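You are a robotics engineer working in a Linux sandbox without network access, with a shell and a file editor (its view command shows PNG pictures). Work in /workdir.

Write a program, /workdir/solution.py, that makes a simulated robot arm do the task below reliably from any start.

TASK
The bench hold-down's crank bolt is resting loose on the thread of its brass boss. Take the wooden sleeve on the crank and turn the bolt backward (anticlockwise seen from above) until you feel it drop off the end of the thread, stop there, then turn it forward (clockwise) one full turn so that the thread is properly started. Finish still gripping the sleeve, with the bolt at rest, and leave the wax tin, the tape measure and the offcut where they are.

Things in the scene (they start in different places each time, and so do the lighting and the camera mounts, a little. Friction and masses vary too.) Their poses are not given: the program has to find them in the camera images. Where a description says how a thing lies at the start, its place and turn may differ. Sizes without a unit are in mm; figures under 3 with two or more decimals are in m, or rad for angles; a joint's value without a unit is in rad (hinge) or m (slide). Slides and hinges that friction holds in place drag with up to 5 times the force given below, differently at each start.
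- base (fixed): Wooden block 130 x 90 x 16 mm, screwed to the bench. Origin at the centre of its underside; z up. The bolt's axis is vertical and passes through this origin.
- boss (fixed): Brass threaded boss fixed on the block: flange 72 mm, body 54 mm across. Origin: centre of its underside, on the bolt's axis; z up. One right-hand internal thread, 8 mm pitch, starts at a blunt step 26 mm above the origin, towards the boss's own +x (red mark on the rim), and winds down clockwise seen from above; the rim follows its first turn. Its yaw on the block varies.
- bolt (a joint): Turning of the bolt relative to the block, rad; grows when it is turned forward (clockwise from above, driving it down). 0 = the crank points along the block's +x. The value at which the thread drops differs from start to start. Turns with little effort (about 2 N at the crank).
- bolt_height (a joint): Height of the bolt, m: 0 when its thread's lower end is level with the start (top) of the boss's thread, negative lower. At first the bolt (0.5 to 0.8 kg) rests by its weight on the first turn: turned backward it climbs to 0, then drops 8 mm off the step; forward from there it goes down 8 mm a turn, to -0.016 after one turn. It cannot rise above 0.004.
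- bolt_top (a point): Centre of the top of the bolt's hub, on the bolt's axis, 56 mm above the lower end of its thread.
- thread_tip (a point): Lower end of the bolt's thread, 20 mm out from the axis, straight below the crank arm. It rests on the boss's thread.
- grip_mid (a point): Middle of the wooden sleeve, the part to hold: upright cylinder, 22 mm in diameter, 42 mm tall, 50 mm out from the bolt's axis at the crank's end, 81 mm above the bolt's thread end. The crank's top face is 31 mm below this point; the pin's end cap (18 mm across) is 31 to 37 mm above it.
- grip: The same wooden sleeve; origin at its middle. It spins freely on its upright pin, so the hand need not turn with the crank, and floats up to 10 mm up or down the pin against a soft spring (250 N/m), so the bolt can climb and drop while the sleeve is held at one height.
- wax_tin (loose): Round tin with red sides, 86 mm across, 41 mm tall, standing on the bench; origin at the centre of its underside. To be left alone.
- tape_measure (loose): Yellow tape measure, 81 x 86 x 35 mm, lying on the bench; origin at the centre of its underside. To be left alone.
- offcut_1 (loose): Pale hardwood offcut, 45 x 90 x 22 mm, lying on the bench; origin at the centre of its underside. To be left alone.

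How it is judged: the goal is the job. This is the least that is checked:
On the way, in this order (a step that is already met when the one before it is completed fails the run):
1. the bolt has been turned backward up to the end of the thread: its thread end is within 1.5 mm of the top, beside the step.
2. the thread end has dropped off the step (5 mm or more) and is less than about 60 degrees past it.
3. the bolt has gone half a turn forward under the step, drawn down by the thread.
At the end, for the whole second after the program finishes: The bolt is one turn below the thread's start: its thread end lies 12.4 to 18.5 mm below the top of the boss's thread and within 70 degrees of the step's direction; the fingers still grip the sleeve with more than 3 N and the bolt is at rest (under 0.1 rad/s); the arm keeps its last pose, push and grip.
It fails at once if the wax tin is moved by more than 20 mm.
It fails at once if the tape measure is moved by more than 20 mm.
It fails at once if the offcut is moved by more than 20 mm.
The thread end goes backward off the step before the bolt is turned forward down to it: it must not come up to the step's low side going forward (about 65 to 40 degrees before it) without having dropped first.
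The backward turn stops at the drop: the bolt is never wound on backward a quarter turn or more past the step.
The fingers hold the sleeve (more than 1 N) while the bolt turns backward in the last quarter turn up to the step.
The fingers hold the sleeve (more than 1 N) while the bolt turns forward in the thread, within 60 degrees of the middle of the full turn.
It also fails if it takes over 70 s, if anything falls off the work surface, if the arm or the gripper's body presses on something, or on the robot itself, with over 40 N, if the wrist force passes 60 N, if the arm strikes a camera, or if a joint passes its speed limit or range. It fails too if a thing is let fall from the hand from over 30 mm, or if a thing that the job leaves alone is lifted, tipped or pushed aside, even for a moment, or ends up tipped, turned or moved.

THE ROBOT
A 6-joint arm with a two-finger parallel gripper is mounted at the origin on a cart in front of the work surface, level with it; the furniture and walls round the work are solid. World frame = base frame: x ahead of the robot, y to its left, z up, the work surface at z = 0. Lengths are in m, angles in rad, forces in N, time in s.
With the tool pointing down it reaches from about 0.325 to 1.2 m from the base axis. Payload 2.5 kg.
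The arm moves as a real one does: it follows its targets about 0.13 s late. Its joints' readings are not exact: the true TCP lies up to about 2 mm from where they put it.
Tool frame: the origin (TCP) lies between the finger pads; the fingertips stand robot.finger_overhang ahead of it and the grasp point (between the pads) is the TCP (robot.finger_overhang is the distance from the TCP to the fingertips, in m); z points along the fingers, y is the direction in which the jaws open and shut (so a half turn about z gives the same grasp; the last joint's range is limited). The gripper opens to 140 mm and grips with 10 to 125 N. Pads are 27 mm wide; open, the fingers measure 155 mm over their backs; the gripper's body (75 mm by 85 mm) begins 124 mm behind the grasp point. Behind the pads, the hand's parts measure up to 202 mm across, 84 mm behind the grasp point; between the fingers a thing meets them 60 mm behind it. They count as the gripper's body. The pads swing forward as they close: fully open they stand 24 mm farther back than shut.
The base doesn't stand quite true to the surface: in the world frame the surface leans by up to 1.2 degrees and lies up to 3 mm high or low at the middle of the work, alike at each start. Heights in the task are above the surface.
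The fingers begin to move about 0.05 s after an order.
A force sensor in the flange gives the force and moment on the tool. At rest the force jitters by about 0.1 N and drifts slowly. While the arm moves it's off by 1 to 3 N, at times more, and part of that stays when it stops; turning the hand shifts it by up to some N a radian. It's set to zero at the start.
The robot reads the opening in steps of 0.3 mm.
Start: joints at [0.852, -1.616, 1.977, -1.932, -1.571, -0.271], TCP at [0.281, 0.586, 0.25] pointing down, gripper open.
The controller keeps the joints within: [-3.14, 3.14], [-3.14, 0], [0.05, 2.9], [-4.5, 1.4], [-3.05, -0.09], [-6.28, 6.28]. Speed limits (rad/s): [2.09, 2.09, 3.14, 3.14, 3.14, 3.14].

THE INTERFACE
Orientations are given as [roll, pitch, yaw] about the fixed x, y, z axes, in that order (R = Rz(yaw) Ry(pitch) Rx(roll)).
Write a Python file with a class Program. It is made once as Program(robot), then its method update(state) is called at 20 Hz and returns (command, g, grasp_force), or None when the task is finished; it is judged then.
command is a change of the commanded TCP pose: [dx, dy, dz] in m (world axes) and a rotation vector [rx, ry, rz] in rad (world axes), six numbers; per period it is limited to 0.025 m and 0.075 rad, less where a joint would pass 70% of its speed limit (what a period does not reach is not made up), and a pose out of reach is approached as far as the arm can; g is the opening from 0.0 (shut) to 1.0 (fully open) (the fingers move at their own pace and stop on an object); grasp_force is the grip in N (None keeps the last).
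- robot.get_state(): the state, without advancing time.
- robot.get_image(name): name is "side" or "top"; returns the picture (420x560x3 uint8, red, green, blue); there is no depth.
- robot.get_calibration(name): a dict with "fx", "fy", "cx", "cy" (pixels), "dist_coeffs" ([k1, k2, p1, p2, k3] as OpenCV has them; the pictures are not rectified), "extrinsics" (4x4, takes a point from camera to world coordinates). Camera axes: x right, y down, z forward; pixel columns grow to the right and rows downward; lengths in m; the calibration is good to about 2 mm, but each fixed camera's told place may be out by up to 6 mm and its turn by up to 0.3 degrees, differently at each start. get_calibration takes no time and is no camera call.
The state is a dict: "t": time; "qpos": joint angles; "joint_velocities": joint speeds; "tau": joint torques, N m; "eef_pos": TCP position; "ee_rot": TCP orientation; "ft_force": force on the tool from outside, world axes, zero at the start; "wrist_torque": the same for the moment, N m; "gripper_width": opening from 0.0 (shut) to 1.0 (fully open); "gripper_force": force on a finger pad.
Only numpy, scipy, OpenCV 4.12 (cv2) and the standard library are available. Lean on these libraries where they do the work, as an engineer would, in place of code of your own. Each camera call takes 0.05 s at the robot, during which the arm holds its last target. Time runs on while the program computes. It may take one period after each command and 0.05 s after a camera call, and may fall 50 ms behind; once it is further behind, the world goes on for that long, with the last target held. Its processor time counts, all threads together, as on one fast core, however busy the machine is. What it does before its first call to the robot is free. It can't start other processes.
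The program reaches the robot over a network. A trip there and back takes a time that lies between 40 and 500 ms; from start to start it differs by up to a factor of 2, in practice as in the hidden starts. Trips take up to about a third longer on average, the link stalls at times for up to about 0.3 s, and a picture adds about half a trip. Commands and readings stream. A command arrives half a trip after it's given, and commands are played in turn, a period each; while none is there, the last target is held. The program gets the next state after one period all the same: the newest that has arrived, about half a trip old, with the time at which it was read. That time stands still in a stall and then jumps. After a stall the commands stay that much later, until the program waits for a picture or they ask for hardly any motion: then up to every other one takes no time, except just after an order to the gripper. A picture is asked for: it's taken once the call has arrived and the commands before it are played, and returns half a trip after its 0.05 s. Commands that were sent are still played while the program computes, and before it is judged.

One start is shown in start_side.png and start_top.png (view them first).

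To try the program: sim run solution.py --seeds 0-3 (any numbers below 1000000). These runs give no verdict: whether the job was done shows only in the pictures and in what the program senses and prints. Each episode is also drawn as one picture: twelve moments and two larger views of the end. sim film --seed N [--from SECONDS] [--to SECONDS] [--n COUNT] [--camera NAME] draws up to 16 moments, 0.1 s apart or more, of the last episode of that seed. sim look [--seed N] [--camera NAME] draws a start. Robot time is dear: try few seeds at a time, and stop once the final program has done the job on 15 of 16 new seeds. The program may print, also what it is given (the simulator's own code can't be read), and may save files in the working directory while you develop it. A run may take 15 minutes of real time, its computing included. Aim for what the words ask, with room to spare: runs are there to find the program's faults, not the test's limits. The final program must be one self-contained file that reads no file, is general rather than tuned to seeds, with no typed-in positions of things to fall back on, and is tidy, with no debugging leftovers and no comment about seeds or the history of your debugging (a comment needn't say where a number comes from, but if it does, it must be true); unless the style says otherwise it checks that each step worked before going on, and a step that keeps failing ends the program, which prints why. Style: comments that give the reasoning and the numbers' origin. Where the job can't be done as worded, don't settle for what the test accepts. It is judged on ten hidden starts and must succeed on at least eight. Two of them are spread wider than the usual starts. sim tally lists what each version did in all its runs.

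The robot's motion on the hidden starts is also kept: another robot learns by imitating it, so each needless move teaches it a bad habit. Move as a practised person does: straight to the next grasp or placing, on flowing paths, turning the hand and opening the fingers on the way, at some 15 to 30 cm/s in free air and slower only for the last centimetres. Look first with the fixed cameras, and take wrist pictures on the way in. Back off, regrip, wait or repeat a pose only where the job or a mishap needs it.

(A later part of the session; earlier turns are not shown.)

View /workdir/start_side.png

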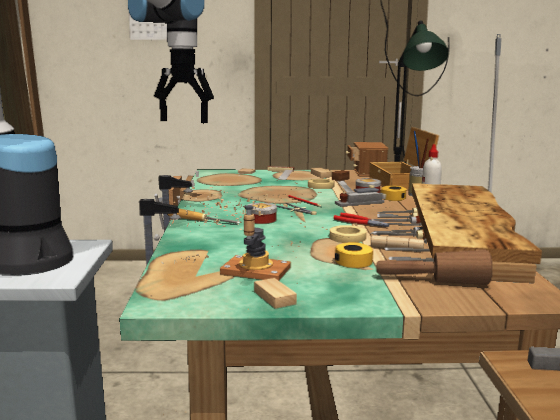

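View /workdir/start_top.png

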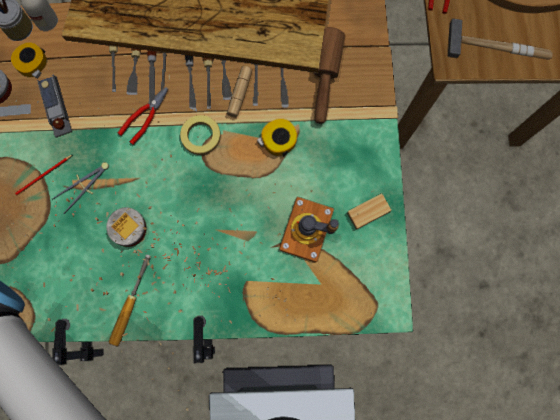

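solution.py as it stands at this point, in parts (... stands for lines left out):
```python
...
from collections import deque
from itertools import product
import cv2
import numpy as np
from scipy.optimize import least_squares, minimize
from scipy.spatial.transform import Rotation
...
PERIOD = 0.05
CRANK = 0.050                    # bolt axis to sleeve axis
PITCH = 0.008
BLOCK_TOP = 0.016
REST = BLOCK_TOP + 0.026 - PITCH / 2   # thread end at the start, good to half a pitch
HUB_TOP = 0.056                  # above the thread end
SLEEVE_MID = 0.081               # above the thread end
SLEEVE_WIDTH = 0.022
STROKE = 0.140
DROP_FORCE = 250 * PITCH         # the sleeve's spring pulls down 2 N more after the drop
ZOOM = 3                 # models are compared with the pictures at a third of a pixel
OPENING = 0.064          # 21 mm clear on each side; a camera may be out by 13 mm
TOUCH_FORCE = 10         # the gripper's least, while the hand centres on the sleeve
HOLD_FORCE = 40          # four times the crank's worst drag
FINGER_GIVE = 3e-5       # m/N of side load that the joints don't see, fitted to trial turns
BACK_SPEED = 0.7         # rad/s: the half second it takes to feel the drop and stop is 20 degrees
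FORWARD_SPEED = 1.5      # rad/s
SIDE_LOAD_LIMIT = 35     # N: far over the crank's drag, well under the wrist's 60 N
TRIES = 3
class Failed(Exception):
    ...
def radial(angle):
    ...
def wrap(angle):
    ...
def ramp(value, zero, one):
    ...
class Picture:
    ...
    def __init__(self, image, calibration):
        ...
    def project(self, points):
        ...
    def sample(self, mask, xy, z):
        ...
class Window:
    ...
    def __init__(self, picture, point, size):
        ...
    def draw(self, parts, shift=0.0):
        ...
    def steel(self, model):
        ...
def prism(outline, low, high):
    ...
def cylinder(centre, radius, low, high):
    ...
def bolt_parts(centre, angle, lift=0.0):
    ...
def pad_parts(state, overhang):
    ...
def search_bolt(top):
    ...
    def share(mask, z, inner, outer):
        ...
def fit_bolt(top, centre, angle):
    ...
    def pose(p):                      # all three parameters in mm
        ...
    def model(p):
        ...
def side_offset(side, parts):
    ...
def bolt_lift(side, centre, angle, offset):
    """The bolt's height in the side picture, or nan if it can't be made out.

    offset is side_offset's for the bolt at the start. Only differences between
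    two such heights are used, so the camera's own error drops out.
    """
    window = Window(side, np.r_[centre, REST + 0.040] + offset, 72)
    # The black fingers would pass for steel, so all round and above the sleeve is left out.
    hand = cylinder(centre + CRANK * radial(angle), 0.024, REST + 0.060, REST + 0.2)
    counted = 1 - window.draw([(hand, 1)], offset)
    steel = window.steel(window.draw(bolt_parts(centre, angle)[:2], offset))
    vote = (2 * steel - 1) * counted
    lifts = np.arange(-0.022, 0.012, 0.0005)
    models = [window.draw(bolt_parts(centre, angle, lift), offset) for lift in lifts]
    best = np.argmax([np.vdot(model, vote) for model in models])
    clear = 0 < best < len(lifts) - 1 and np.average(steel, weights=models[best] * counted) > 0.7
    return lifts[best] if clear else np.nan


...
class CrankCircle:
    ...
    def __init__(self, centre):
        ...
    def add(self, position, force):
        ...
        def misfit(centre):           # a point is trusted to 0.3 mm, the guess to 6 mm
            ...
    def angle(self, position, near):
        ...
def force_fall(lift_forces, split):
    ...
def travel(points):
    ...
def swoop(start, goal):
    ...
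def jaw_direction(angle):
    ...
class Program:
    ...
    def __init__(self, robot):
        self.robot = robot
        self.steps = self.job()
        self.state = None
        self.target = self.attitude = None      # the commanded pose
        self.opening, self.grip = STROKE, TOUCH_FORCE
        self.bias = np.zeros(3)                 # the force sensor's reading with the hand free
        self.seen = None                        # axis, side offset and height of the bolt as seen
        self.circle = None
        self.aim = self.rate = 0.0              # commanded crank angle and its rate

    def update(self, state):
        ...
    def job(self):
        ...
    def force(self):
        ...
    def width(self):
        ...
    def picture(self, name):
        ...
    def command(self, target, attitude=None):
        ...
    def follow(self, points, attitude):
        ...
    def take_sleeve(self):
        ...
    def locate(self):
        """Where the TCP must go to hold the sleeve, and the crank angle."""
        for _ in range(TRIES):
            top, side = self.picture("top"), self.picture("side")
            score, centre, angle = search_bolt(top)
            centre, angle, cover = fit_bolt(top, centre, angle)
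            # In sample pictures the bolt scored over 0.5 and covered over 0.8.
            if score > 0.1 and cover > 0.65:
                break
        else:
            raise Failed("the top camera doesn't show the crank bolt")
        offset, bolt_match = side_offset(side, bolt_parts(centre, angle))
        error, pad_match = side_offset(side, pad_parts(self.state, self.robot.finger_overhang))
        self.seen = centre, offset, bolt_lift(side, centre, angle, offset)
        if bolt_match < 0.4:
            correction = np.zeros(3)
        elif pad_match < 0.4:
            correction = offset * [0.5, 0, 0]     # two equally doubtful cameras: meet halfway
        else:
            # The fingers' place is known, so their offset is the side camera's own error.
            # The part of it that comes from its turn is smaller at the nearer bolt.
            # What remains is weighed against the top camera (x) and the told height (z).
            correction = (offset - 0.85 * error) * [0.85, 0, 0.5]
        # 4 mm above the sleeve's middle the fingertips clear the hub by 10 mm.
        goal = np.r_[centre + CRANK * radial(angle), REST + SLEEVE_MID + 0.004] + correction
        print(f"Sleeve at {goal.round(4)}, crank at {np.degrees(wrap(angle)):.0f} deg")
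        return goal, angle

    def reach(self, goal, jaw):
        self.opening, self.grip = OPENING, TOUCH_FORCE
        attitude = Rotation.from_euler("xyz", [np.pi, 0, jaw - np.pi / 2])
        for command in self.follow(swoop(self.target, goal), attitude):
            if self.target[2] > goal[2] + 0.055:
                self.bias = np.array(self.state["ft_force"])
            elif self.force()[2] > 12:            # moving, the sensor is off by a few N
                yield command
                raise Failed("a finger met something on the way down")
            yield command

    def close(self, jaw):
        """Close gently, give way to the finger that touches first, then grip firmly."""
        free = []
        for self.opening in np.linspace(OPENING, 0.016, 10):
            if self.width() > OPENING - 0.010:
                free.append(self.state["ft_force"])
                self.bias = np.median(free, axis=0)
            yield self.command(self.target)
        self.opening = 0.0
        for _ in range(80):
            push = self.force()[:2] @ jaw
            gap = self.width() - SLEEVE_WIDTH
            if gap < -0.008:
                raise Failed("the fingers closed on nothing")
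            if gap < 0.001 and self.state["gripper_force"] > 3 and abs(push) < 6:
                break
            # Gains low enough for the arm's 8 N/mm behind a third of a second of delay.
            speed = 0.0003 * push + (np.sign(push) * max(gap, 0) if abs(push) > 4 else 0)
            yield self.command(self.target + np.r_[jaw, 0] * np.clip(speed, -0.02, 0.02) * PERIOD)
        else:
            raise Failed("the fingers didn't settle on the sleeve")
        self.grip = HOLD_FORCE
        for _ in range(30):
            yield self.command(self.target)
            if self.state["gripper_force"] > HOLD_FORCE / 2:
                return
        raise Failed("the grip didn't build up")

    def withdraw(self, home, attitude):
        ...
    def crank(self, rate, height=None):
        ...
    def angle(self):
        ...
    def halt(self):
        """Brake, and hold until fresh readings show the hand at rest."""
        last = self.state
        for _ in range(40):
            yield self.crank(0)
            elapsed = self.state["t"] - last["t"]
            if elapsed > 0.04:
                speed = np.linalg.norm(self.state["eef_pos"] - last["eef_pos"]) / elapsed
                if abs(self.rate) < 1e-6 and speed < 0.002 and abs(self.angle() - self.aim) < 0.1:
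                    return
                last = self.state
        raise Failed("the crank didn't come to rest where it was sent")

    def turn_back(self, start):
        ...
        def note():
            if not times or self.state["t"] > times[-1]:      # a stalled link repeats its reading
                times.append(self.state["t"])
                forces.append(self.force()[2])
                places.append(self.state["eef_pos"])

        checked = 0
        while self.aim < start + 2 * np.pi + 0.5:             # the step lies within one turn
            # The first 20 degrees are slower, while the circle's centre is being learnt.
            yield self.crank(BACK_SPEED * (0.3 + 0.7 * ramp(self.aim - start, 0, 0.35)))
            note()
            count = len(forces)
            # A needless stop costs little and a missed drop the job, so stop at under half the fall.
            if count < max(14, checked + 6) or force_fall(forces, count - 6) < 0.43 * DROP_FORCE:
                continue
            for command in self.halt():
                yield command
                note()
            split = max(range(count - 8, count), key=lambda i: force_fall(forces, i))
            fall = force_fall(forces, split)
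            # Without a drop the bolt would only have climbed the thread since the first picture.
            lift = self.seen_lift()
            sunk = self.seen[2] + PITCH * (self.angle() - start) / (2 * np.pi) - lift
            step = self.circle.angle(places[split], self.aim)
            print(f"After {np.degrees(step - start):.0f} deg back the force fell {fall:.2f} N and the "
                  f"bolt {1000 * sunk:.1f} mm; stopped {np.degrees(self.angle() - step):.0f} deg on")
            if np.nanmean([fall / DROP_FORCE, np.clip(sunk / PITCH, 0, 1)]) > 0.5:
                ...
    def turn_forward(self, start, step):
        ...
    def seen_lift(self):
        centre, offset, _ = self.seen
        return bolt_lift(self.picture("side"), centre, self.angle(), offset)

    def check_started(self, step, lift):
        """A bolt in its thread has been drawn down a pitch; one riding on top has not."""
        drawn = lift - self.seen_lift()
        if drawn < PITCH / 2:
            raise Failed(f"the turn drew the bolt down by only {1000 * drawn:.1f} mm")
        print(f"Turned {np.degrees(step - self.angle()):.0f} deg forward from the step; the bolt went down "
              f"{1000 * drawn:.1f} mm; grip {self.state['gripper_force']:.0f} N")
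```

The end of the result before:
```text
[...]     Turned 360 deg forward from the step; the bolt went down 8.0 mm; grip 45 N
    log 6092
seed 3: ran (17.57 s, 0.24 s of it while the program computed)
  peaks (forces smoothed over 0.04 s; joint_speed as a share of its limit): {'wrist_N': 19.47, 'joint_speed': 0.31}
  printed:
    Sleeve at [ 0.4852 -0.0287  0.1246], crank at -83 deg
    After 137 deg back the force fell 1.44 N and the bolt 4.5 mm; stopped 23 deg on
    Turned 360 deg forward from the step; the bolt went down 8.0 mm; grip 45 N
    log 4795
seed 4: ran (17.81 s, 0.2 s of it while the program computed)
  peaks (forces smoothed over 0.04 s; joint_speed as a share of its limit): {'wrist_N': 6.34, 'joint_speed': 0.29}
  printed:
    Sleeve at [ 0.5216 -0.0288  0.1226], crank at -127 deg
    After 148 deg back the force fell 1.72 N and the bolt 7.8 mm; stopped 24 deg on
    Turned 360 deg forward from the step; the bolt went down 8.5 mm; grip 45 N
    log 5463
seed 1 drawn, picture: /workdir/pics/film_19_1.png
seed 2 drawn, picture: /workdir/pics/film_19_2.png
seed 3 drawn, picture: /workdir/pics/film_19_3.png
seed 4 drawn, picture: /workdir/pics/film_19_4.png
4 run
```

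```bash
cd /workdir; python3 pl.py 5711 6092 4795 5463; cat > vl.py <<'E'
import pickle,sys,numpy as np,cv2
from solution import *
o=[]
for k in sys.argv[1:]:
    P=pickle.load(open(f'd/p{k}.pk','rb'));c,off,_=P[-1][4]
    top=Picture(*P[0][1:3]);a0=fit_bolt(top,*search_bolt(top)[1:])[1];r=[];ls=[]
    for n,im,cal,st,seen,a in [P[1]]+P[-2:]:
        a=a0 if a is None else a;s=Picture(im,cal);l=bolt_lift(s,c,a,off);ls.append(l)
        w=Window(s,np.r_[c,REST+.04]+off,72);m=w.draw(bolt_parts(c,a,np.nan_to_num(l)),off)
        i=cv2.resize(w.image[...,::-1].astype(np.uint8),None,fx=2,fy=2);m=cv2.resize(m,None,fx=2,fy=2)
        cv2.drawContours(i,cv2.findContours((m>.5).astype(np.uint8),cv2.RETR_LIST,1)[0],-1,(0,0,255));r.append(i)
    print(k,np.round(np.array(ls)*1e3,1));o.append(np.hstack(r))
cv2.imwrite('pics/fit.png',np.vstack(o))
E
python3 vl.py 5711 6092 4795 5463
```

View /workdir/pics/pl.png

View /workdir/pics/fit.png

```text
5711 [  0.5  -6.  -14.5]
6092 [ -4.5  -5.5 -13.5]
4795 [ -3.5  -4.5 -12.5]
5463 [ -0.5  -4.5 -13. ]
```

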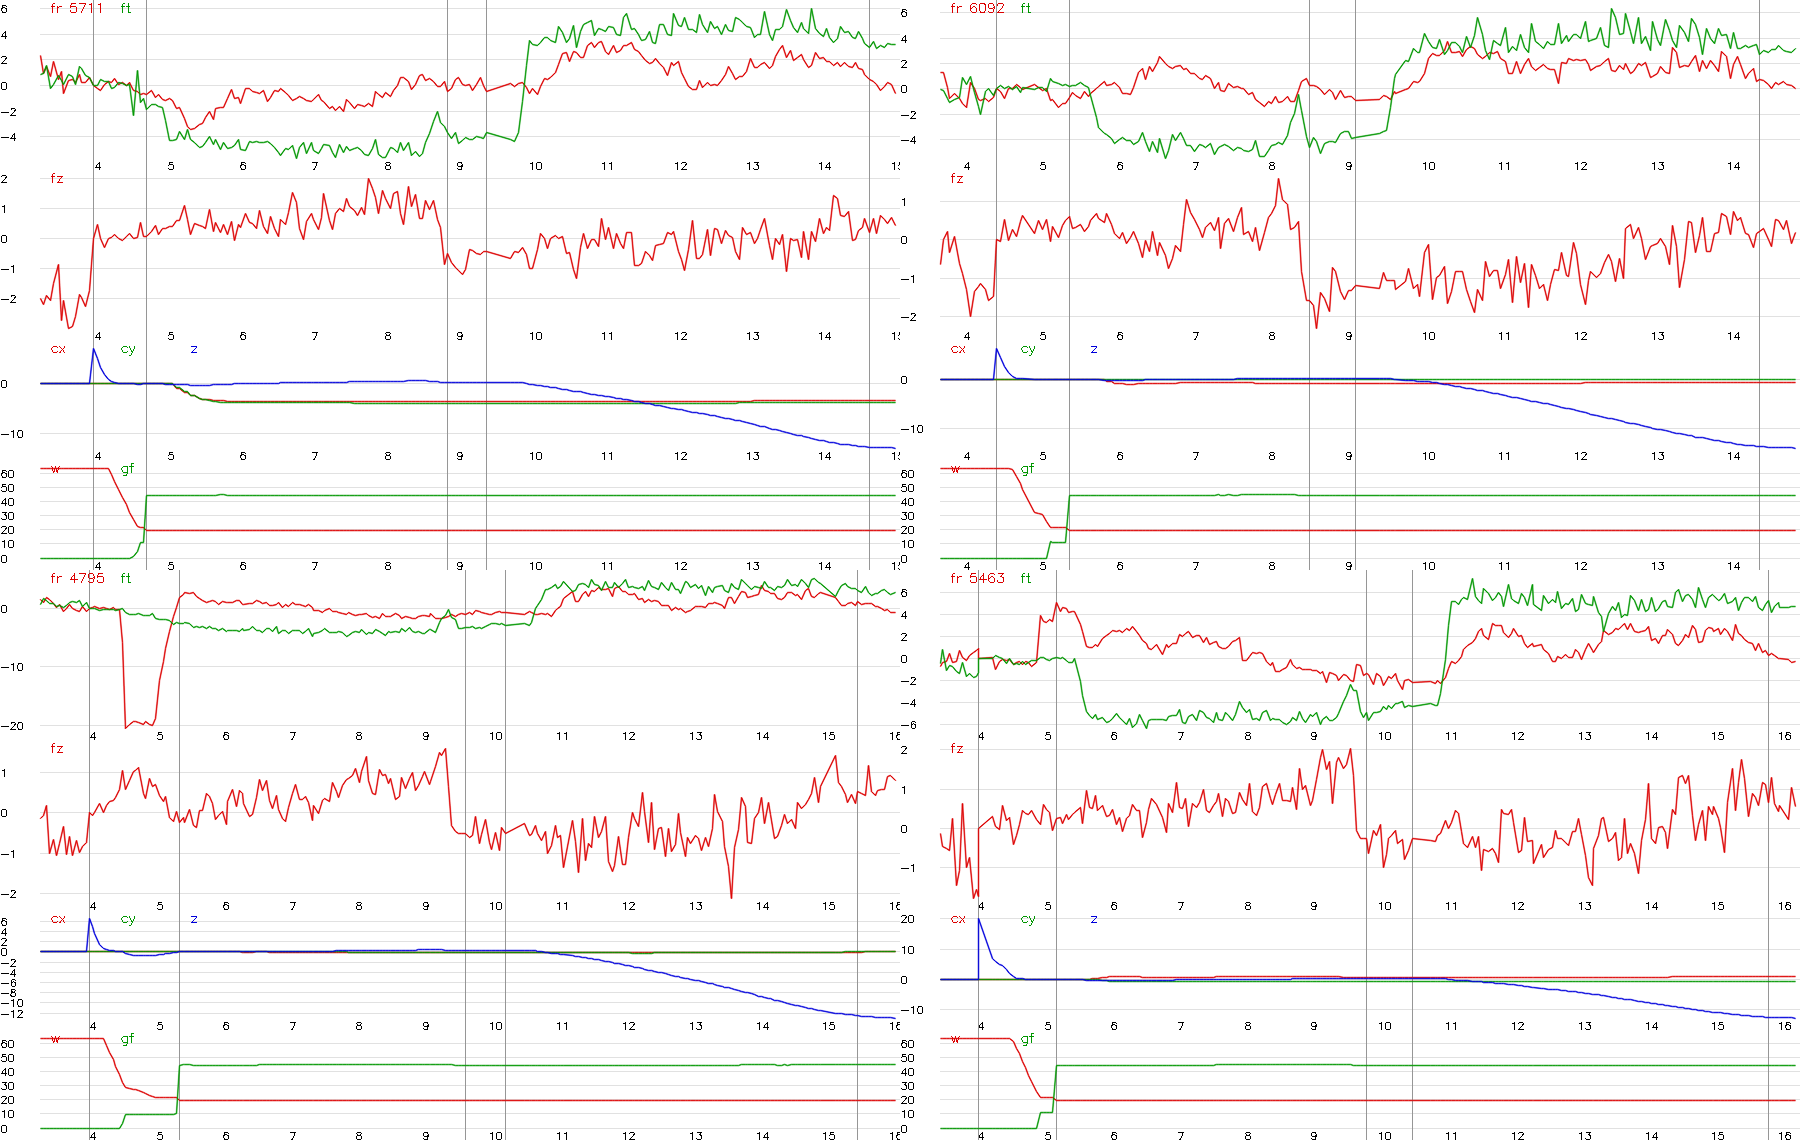

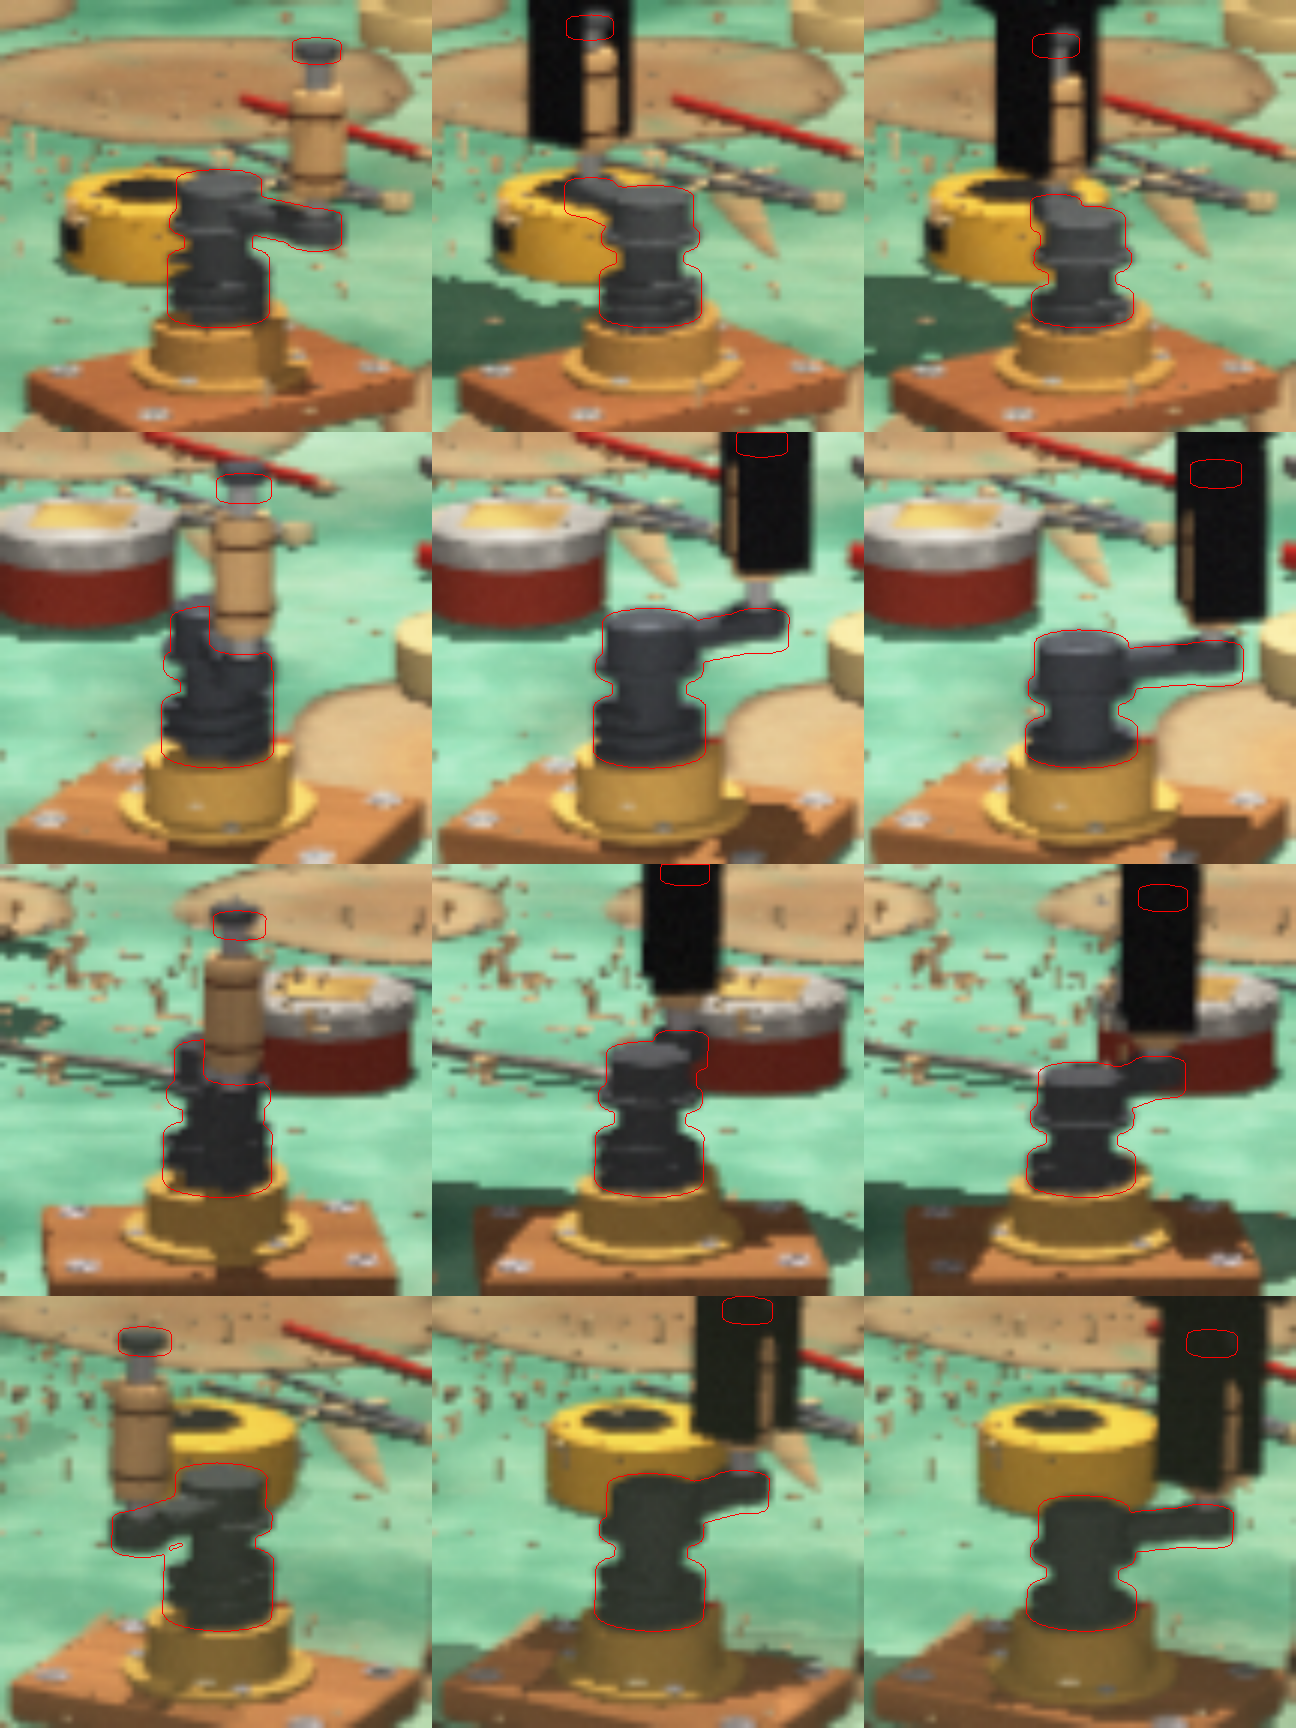

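```bash
cd /workdir; python3 - <<'E'
s=open('solution.py').read()
def R(a,b):
    global s
    assert s.count(a)==1,a
    s=s.replace(a,b)
R('''    """The bolt's height in the side picture, or nan if it can't be made out.

    offset is side_offset's for the bolt at the start. Only differences between
    two such heights are used, so the camera's own error drops out.
    """
''','''    """How far the bolt has risen since the start, or nan if it can't be made out.

    offset is side_offset's for the bolt at the start, so the camera's own error drops out.
    """
    if np.isnan(offset).any():
        return np.nan
''')
R('''    steel = window.steel(window.draw(bolt_parts(centre, angle)[:2], offset))
''','''    hub = window.draw([(cylinder(centre, 0.0165, REST + HUB_TOP - 0.008, REST + HUB_TOP), 1)], offset)
    if np.average(counted, weights=hub) < 0.6:    # the hub's top is what shows the height
        return np.nan
    steel = window.steel(window.draw(bolt_parts(centre, angle)[:2], offset))
''')
R('np.arange(-0.022, 0.012, 0.0005)','np.arange(-0.020, 0.012, 0.001)')
R("# axis, side offset and height of the bolt as seen","# the bolt's axis and side offset at the start")
R('''        self.seen = centre, offset, bolt_lift(side, centre, angle, offset)
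        if bolt_match < 0.4:
            correction = np.zeros(3)
''','''        if bolt_match < 0.4:                      # sample pictures gave over 0.6 for both
            offset, correction = np.full(3, np.nan), np.zeros(3)
''')
R('''        # 4 mm above the sleeve's middle''','''        self.seen = centre, offset
        # 4 mm above the sleeve's middle''')
R('''            if self.target[2] > goal[2] + 0.055:
                self.bias = np.array(self.state["ft_force"])
            elif self.force()[2] > 12:            # moving, the sensor is off by a few N
                yield command
                raise Failed("a finger met something on the way down")
            yield command
''','''            yield command
            if self.target[2] > goal[2] + 0.055:  # the fingertips are still above the cap
                self.bias = np.array(self.state["ft_force"])
            elif self.force()[2] > 12:            # moving, the sensor is off by a few N
                raise Failed("a finger met something on the way down")
''')
R('''        for self.opening in np.linspace(OPENING, 0.016, 10):
            if self.width() > OPENING - 0.010:
''','''        for opening in np.linspace(OPENING, 0.016, 10):
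            self.opening = opening
            if self.width() > OPENING - 0.010:    # no finger touches yet: zero the force sensor
''')
R('''        for _ in range(40):
            yield self.crank(0)''','''        for _ in range(60):
            yield self.crank(0)''')
R('range(count - 8, count), key','range(count - 8, len(forces) - 3), key')
R("sunk = self.seen[2] + PITCH","sunk = PITCH")
R('''            if np.nanmean([''','''            # Force and picture vote; if the picture shows nothing, the force decides alone.
            if np.nanmean([''')
R("np.clip(sunk / PITCH, 0, 1)]) > 0.5:","np.clip(sunk / PITCH, 0, 1)]) > 0.55:")
R("centre, offset, _ = self.seen","centre, offset = self.seen")
R('''        print(f"Turned {np.degrees(step - self.angle()):.0f} deg forward from the step; the bolt went down "
              f"{1000 * drawn:.1f} mm; grip {self.state['gripper_force']:.0f} N")
''','''        descent = "its height can't be seen" if np.isnan(drawn) else f"it went down {1000 * drawn:.0f} mm"
        print(f"Turned the bolt {np.degrees(step - self.angle()):.0f} deg forward from the step; {descent}; "
              f"grip {self.state['gripper_force']:.0f} N")
''')
R('''            print(f"After {np.degrees(step - start):.0f} deg back the force fell {fall:.2f} N and the "
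                  f"bolt {1000 * sunk:.1f} mm; stopped {np.degrees(self.angle() - step):.0f} deg on")
''','''            print(f"After {np.degrees(step - start):.0f} deg back the force fell {fall:.1f} N and the "
                  f"bolt {1000 * sunk:.0f} mm; stopped {np.degrees(self.angle() - step):.0f} deg on")
''')
open('solution.py','w').write(s)
E
sed -i 's/c,off,_=P\[-1\]\[4\]/c,off=P[-1][4][:2]/' vl.py; python3 vl.py 5711 6092 4795 5463
mkdir -p lk; for i in $(seq 100 139); do sim look --seed $i --camera top >/dev/null; mv pics/look_$i.png lk/; done
cat > ts.py <<'E'
import pickle,glob,numpy as np,cv2
from solution import *
cal=pickle.load(open('d/0.pkl','rb'))['top'][1];o=[]
for f in sorted(glob.glob('lk/*.png')):
    im=cv2.imread(f)[...,::-1];r=[]
    for g in([1,1,1],[.6]*3,[1.4]*3,[1.12,1,.85],[.88,1,1.15],[.92,1.08,.92]):
        p=Picture((im*np.array(g)).clip(0,255),cal);s,c,a=search_bolt(p);c,a,q=fit_bolt(p,c,a);r.append([*c,a,s,q])
        if len(r)==1:
            w=Window(p,[*c,.09],70);m=w.draw(bolt_parts(c,a));i=np.ascontiguousarray(w.image[...,::-1].astype(np.uint8))
            cv2.drawContours(i,cv2.findContours((m>.5).astype(np.uint8),cv2.RETR_LIST,1)[0],-1,(0,0,255));o.append(i)
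    r=np.array(r);print(f[-7:-4],r[0,:2].round(2),int(np.degrees(wrap(r[0,2]))),'dev mm %.1f deg %.1f'%(abs(r[:,:2]-r[0,:2]).max()*1e3,np.degrees(abs(wrap(r[:,2]-r[0,2])).max())),r[:,3].round(2),r[:,4].min().round(2))
cv2.imwrite('pics/fit.png',np.vstack([np.hstack(o[i:i+8]) for i in range(0,40,8)]))
E
python3 ts.py
```

View /workdir/pics/fit.png

```text
5711 [  0.  -6. -14.]
6092 [ nan  -5. -14.]
4795 [ nan  -5. -13.]
5463 [ -1.  -5. -13.]
mv: cannot stat 'pics/look_100.png': No such file or directory
mv: cannot stat 'pics/look_101.png': No such file or directory
mv: cannot stat 'pics/look_102.png': No such file or directory
mv: cannot stat 'pics/look_103.png': No such file or directory
mv: cannot stat 'pics/look_104.png': No such file or directory
mv: cannot stat 'pics/look_105.png': No such file or directory
mv: cannot stat 'pics/look_106.png': No such file or directory
mv: cannot stat 'pics/look_107.png': No such file or directory
mv: cannot stat 'pics/look_108.png': No such file or directory
mv: cannot stat 'pics/look_109.png': No such file or directory
mv: cannot stat 'pics/look_110.png': No such file or directory
mv: cannot stat 'pics/look_111.png': No such file or directory
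mv: cannot stat 'pics/look_112.png': No such file or directory
mv: cannot stat 'pics/look_113.png': No such file or directory
mv: cannot stat 'pics/look_114.png': No such file or directory
mv: cannot stat 'pics/look_115.png': No such file or directory
mv: cannot stat 'pics/look_116.png': No such file or directory
mv: cannot stat 'pics/look_117.png': No such file or directory
mv: cannot stat 'pics/look_118.png': No such file or directory
mv: cannot stat 'pics/look_119.png': No such file or directory
mv: cannot stat 'pics/look_120.png': No such file or directory
mv: cannot stat 'pics/look_121.png': No such file or directory
mv: cannot stat 'pics/look_122.png': No such file or directory
mv: cannot stat 'pics/look_123.png': No such file or directory
mv: cannot stat 'pics/look_124.png': No such file or directory
mv: cannot stat 'pics/look_125.png': No such file or directory
mv: cannot stat 'pics/look_126.png': No such file or directory
mv: cannot stat 'pics/look_127.png': No such file or directory
mv: cannot stat 'pics/look_128.png': No such file or directory
mv: cannot stat 'pics/look_129.png': No such file or directory
mv: cannot stat 'pics/look_130.png': No such file or directory
mv: cannot stat 'pics/look_131.png': No such file or directory
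mv: cannot stat 'pics/look_132.png': No such file or directory
mv: cannot stat 'pics/look_133.png': No such file or directory
mv: cannot stat 'pics/look_134.png': No such file or directory
mv: cannot stat 'pics/look_135.png': No such file or directory
mv: cannot stat 'pics/look_136.png': No such file or directory
mv: cannot stat 'pics/look_137.png': No such file or directory
mv: cannot stat 'pics/look_138.png': No such file or directory
mv: cannot stat 'pics/look_139.png': No such file or directory
Traceback (most recent call last):
  File "/workdir/ts.py", line 12, in <module>
    cv2.imwrite('pics/fit.png',np.vstack([np.hstack(o[i:i+8]) for i in range(0,40,8)]))
                                          ~~~~~~~~~^^^^^^^^^^
ValueError: need at least one array to concatenate
```

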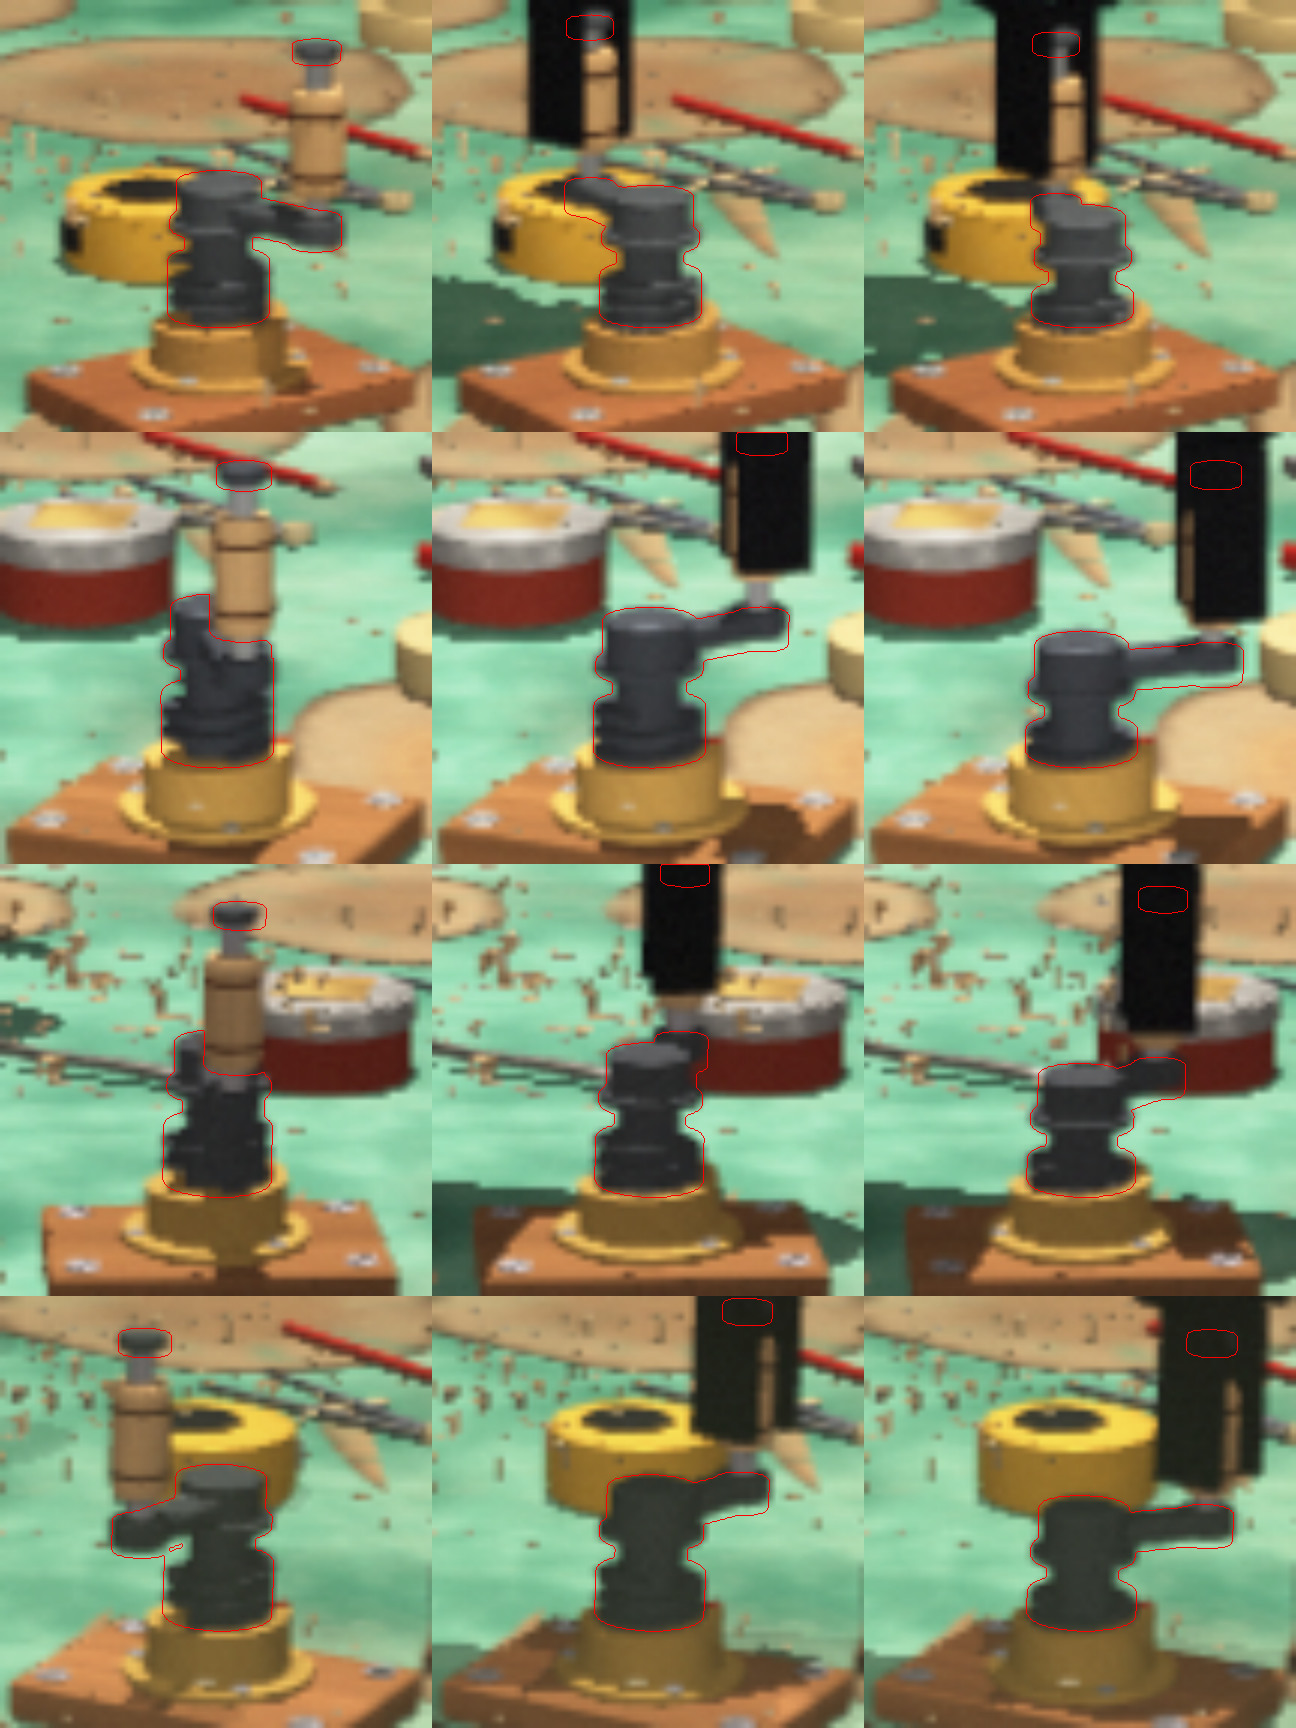

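```bash
cd /workdir; ls pics | tr '\n' ' '; for f in $(ls -t pics/look_*.png | head -40); do mv $f lk/; done; python3 ts.py
```

View /workdir/pics/fit.png

```text
film_15_0.png film_15_1.png film_15_2.png film_19_1.png film_19_2.png film_19_3.png film_19_4.png fit.png look_1.png look_10.png look_11.png look_12.png look_13.png look_14.png look_15.png look_16.png look_17.png look_18.png look_19.png look_2.png look_20.png look_21.png look_22.png look_23.png look_24.png look_25.png look_26.png look_27.png look_28.png look_29.png look_3.png look_30.png look_31.png look_32.png look_33.png look_34.png look_35.png look_36.png look_37.png look_38.png look_39.png look_4.png look_40.png look_41.png look_42.png look_5.png look_6.png look_7.png look_8.png look_9.png pl.png sides.png tops.png _10 [0.48 0.08] -74 dev mm 0.4 deg 0.6 [0.93 1.01 0.88 0.78 0.41 0.68] 0.84
_11 [0.45 0.17] -40 dev mm 443.2 deg 118.2 [0.76 0.83 0.29 0.71 0.08 0.05] 0.85
_12 [0.41 0.03] -85 dev mm 0.3 deg 0.6 [0.75 0.9  0.47 0.42 0.2  0.45] 0.88
_13 [0.58 0.04] -44 dev mm 0.5 deg 0.4 [0.71 0.8  0.67 0.52 0.68 0.29] 0.84
_14 [ 0.6  -0.11] -40 dev mm 0.3 deg 0.5 [0.84 0.95 0.79 0.65 0.47 0.23] 0.83
_15 [0.48 0.08] -93 dev mm 0.5 deg 0.7 [0.65 0.82 0.63 0.48 0.51 0.31] 0.84
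_16 [ 0.46 -0.09] -90 dev mm 0.4 deg 0.5 [0.95 1.   0.24 0.91 0.08 0.09] 0.85
_17 [ 0.5  -0.04] -88 dev mm 0.6 deg 1.0 [0.99 1.   0.23 0.93 0.1  0.5 ] 0.86
_18 [ 0.61 -0.04] -44 dev mm 0.5 deg 1.0 [0.94 0.96 0.88 0.91 0.19 0.28] 0.85
_19 [0.49 0.07] -28 dev mm 0.3 deg 0.5 [0.98 0.98 0.26 0.91 0.25 0.06] 0.88
_20 [ 0.54 -0.16] -59 dev mm 0.8 deg 1.8 [0.77 0.87 0.59 0.56 0.11 0.12] 0.81
_21 [0.5  0.12] -86 dev mm 0.3 deg 0.9 [0.9  0.96 0.8  0.66 0.36 0.43] 0.84
_22 [0.61 0.13] -95 dev mm 1.5 deg 20.4 [0.81 0.84 0.24 0.7  0.1  0.3 ] 0.7
_23 [ 0.59 -0.01] -96 dev mm 0.5 deg 1.0 [0.62 0.87 0.29 0.54 0.2  0.14] 0.75
_24 [0.57 0.04] -38 dev mm 0.5 deg 0.5 [0.9  0.91 0.49 0.77 0.15 0.1 ] 0.85
_25 [ 0.48 -0.01] -34 dev mm 0.4 deg 0.5 [0.95 0.99 0.79 0.89 0.32 0.06] 0.9
_26 [ 0.66 -0.02] -115 dev mm 3.4 deg 29.3 [0.46 0.52 0.45 0.23 0.3  0.24] 0.77
_27 [ 0.5  -0.02] -56 dev mm 0.4 deg 0.6 [0.82 0.9  0.28 0.43 0.12 0.28] 0.88
_28 [0.46 0.08] -86 dev mm 0.6 deg 0.5 [0.89 0.92 0.67 0.82 0.65 0.23] 0.87
_29 [0.5 0.1] -43 dev mm 0.7 deg 0.6 [1.   1.01 0.73 0.85 0.2  0.33] 0.85
k_3 [0.62 0.11] -109 dev mm 0.4 deg 0.6 [0.65 0.74 0.19 0.29 0.43 0.04] 0.83
_30 [ 0.58 -0.1 ] -27 dev mm 378.4 deg 162.8 [0.62 0.82 0.37 0.62 0.06 0.08] 0.79
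_31 [0.46 0.04] -79 dev mm 0.4 deg 0.4 [0.95 1.03 0.33 0.74 0.14 0.08] 0.86
_32 [ 0.58 -0.13] -72 dev mm 0.6 deg 0.8 [0.9  0.91 0.89 0.63 0.37 0.57] 0.87
_33 [ 0.47 -0.12] -94 dev mm 0.7 deg 0.6 [0.92 0.98 0.52 0.78 0.18 0.16] 0.84
_34 [ 0.58 -0.09] -76 dev mm 0.6 deg 0.5 [0.81 0.89 0.75 0.7  0.57 0.55] 0.83
_35 [0.49 0.1 ] -83 dev mm 0.8 deg 0.8 [0.84 0.93 0.68 0.43 0.43 0.39] 0.81
_36 [ 0.62 -0.05] -69 dev mm 0.8 deg 0.5 [0.86 0.88 0.77 0.66 0.54 0.46] 0.82
_37 [0.54 0.12] -36 dev mm 0.3 deg 0.3 [0.97 0.99 0.96 0.89 0.62 0.58] 0.86
_38 [0.6 0.1] -67 dev mm 0.7 deg 1.8 [0.86 0.89 0.53 0.43 0.66 0.23] 0.8
_39 [0.45 0.02] -60 dev mm 0.3 deg 0.5 [0.97 0.99 0.25 0.66 0.24 0.15] 0.85
k_4 [0.56 0.11] -101 dev mm 0.9 deg 0.8 [0.73 0.86 0.62 0.48 0.37 0.29] 0.8
_40 [ 0.46 -0.14] -31 dev mm 0.6 deg 0.5 [1.05 1.05 1.01 0.99 0.8  0.53] 0.89
_41 [ 0.47 -0.  ] -9 dev mm 0.2 deg 0.3 [1.02 1.04 0.58 0.78 0.31 0.12] 0.88
_42 [ 0.56 -0.08] -131 dev mm 0.9 deg 0.8 [0.86 0.89 0.73 0.62 0.17 0.06] 0.82
k_5 [ 0.53 -0.07] -123 dev mm 581.5 deg 28.3 [0.93 0.97 0.72 0.95 0.27 0.04] 0.81
k_6 [ 0.48 -0.09] -62 dev mm 0.6 deg 0.4 [1.01 1.04 0.73 0.93 0.11 0.28] 0.85
k_7 [ 0.56 -0.03] -111 dev mm 2.3 deg 19.3 [0.83 0.9  0.12 0.71 0.07 0.4 ] 0.59
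k_8 [0.61 0.07] -78 dev mm 0.5 deg 0.5 [0.72 0.8  0.22 0.79 0.16 0.12] 0.82
k_9 [0.44 0.01] -60 dev mm 0.5 deg 0.1 [0.75 0.88 0.95 0.76 0.67 0.23] 0.88
```

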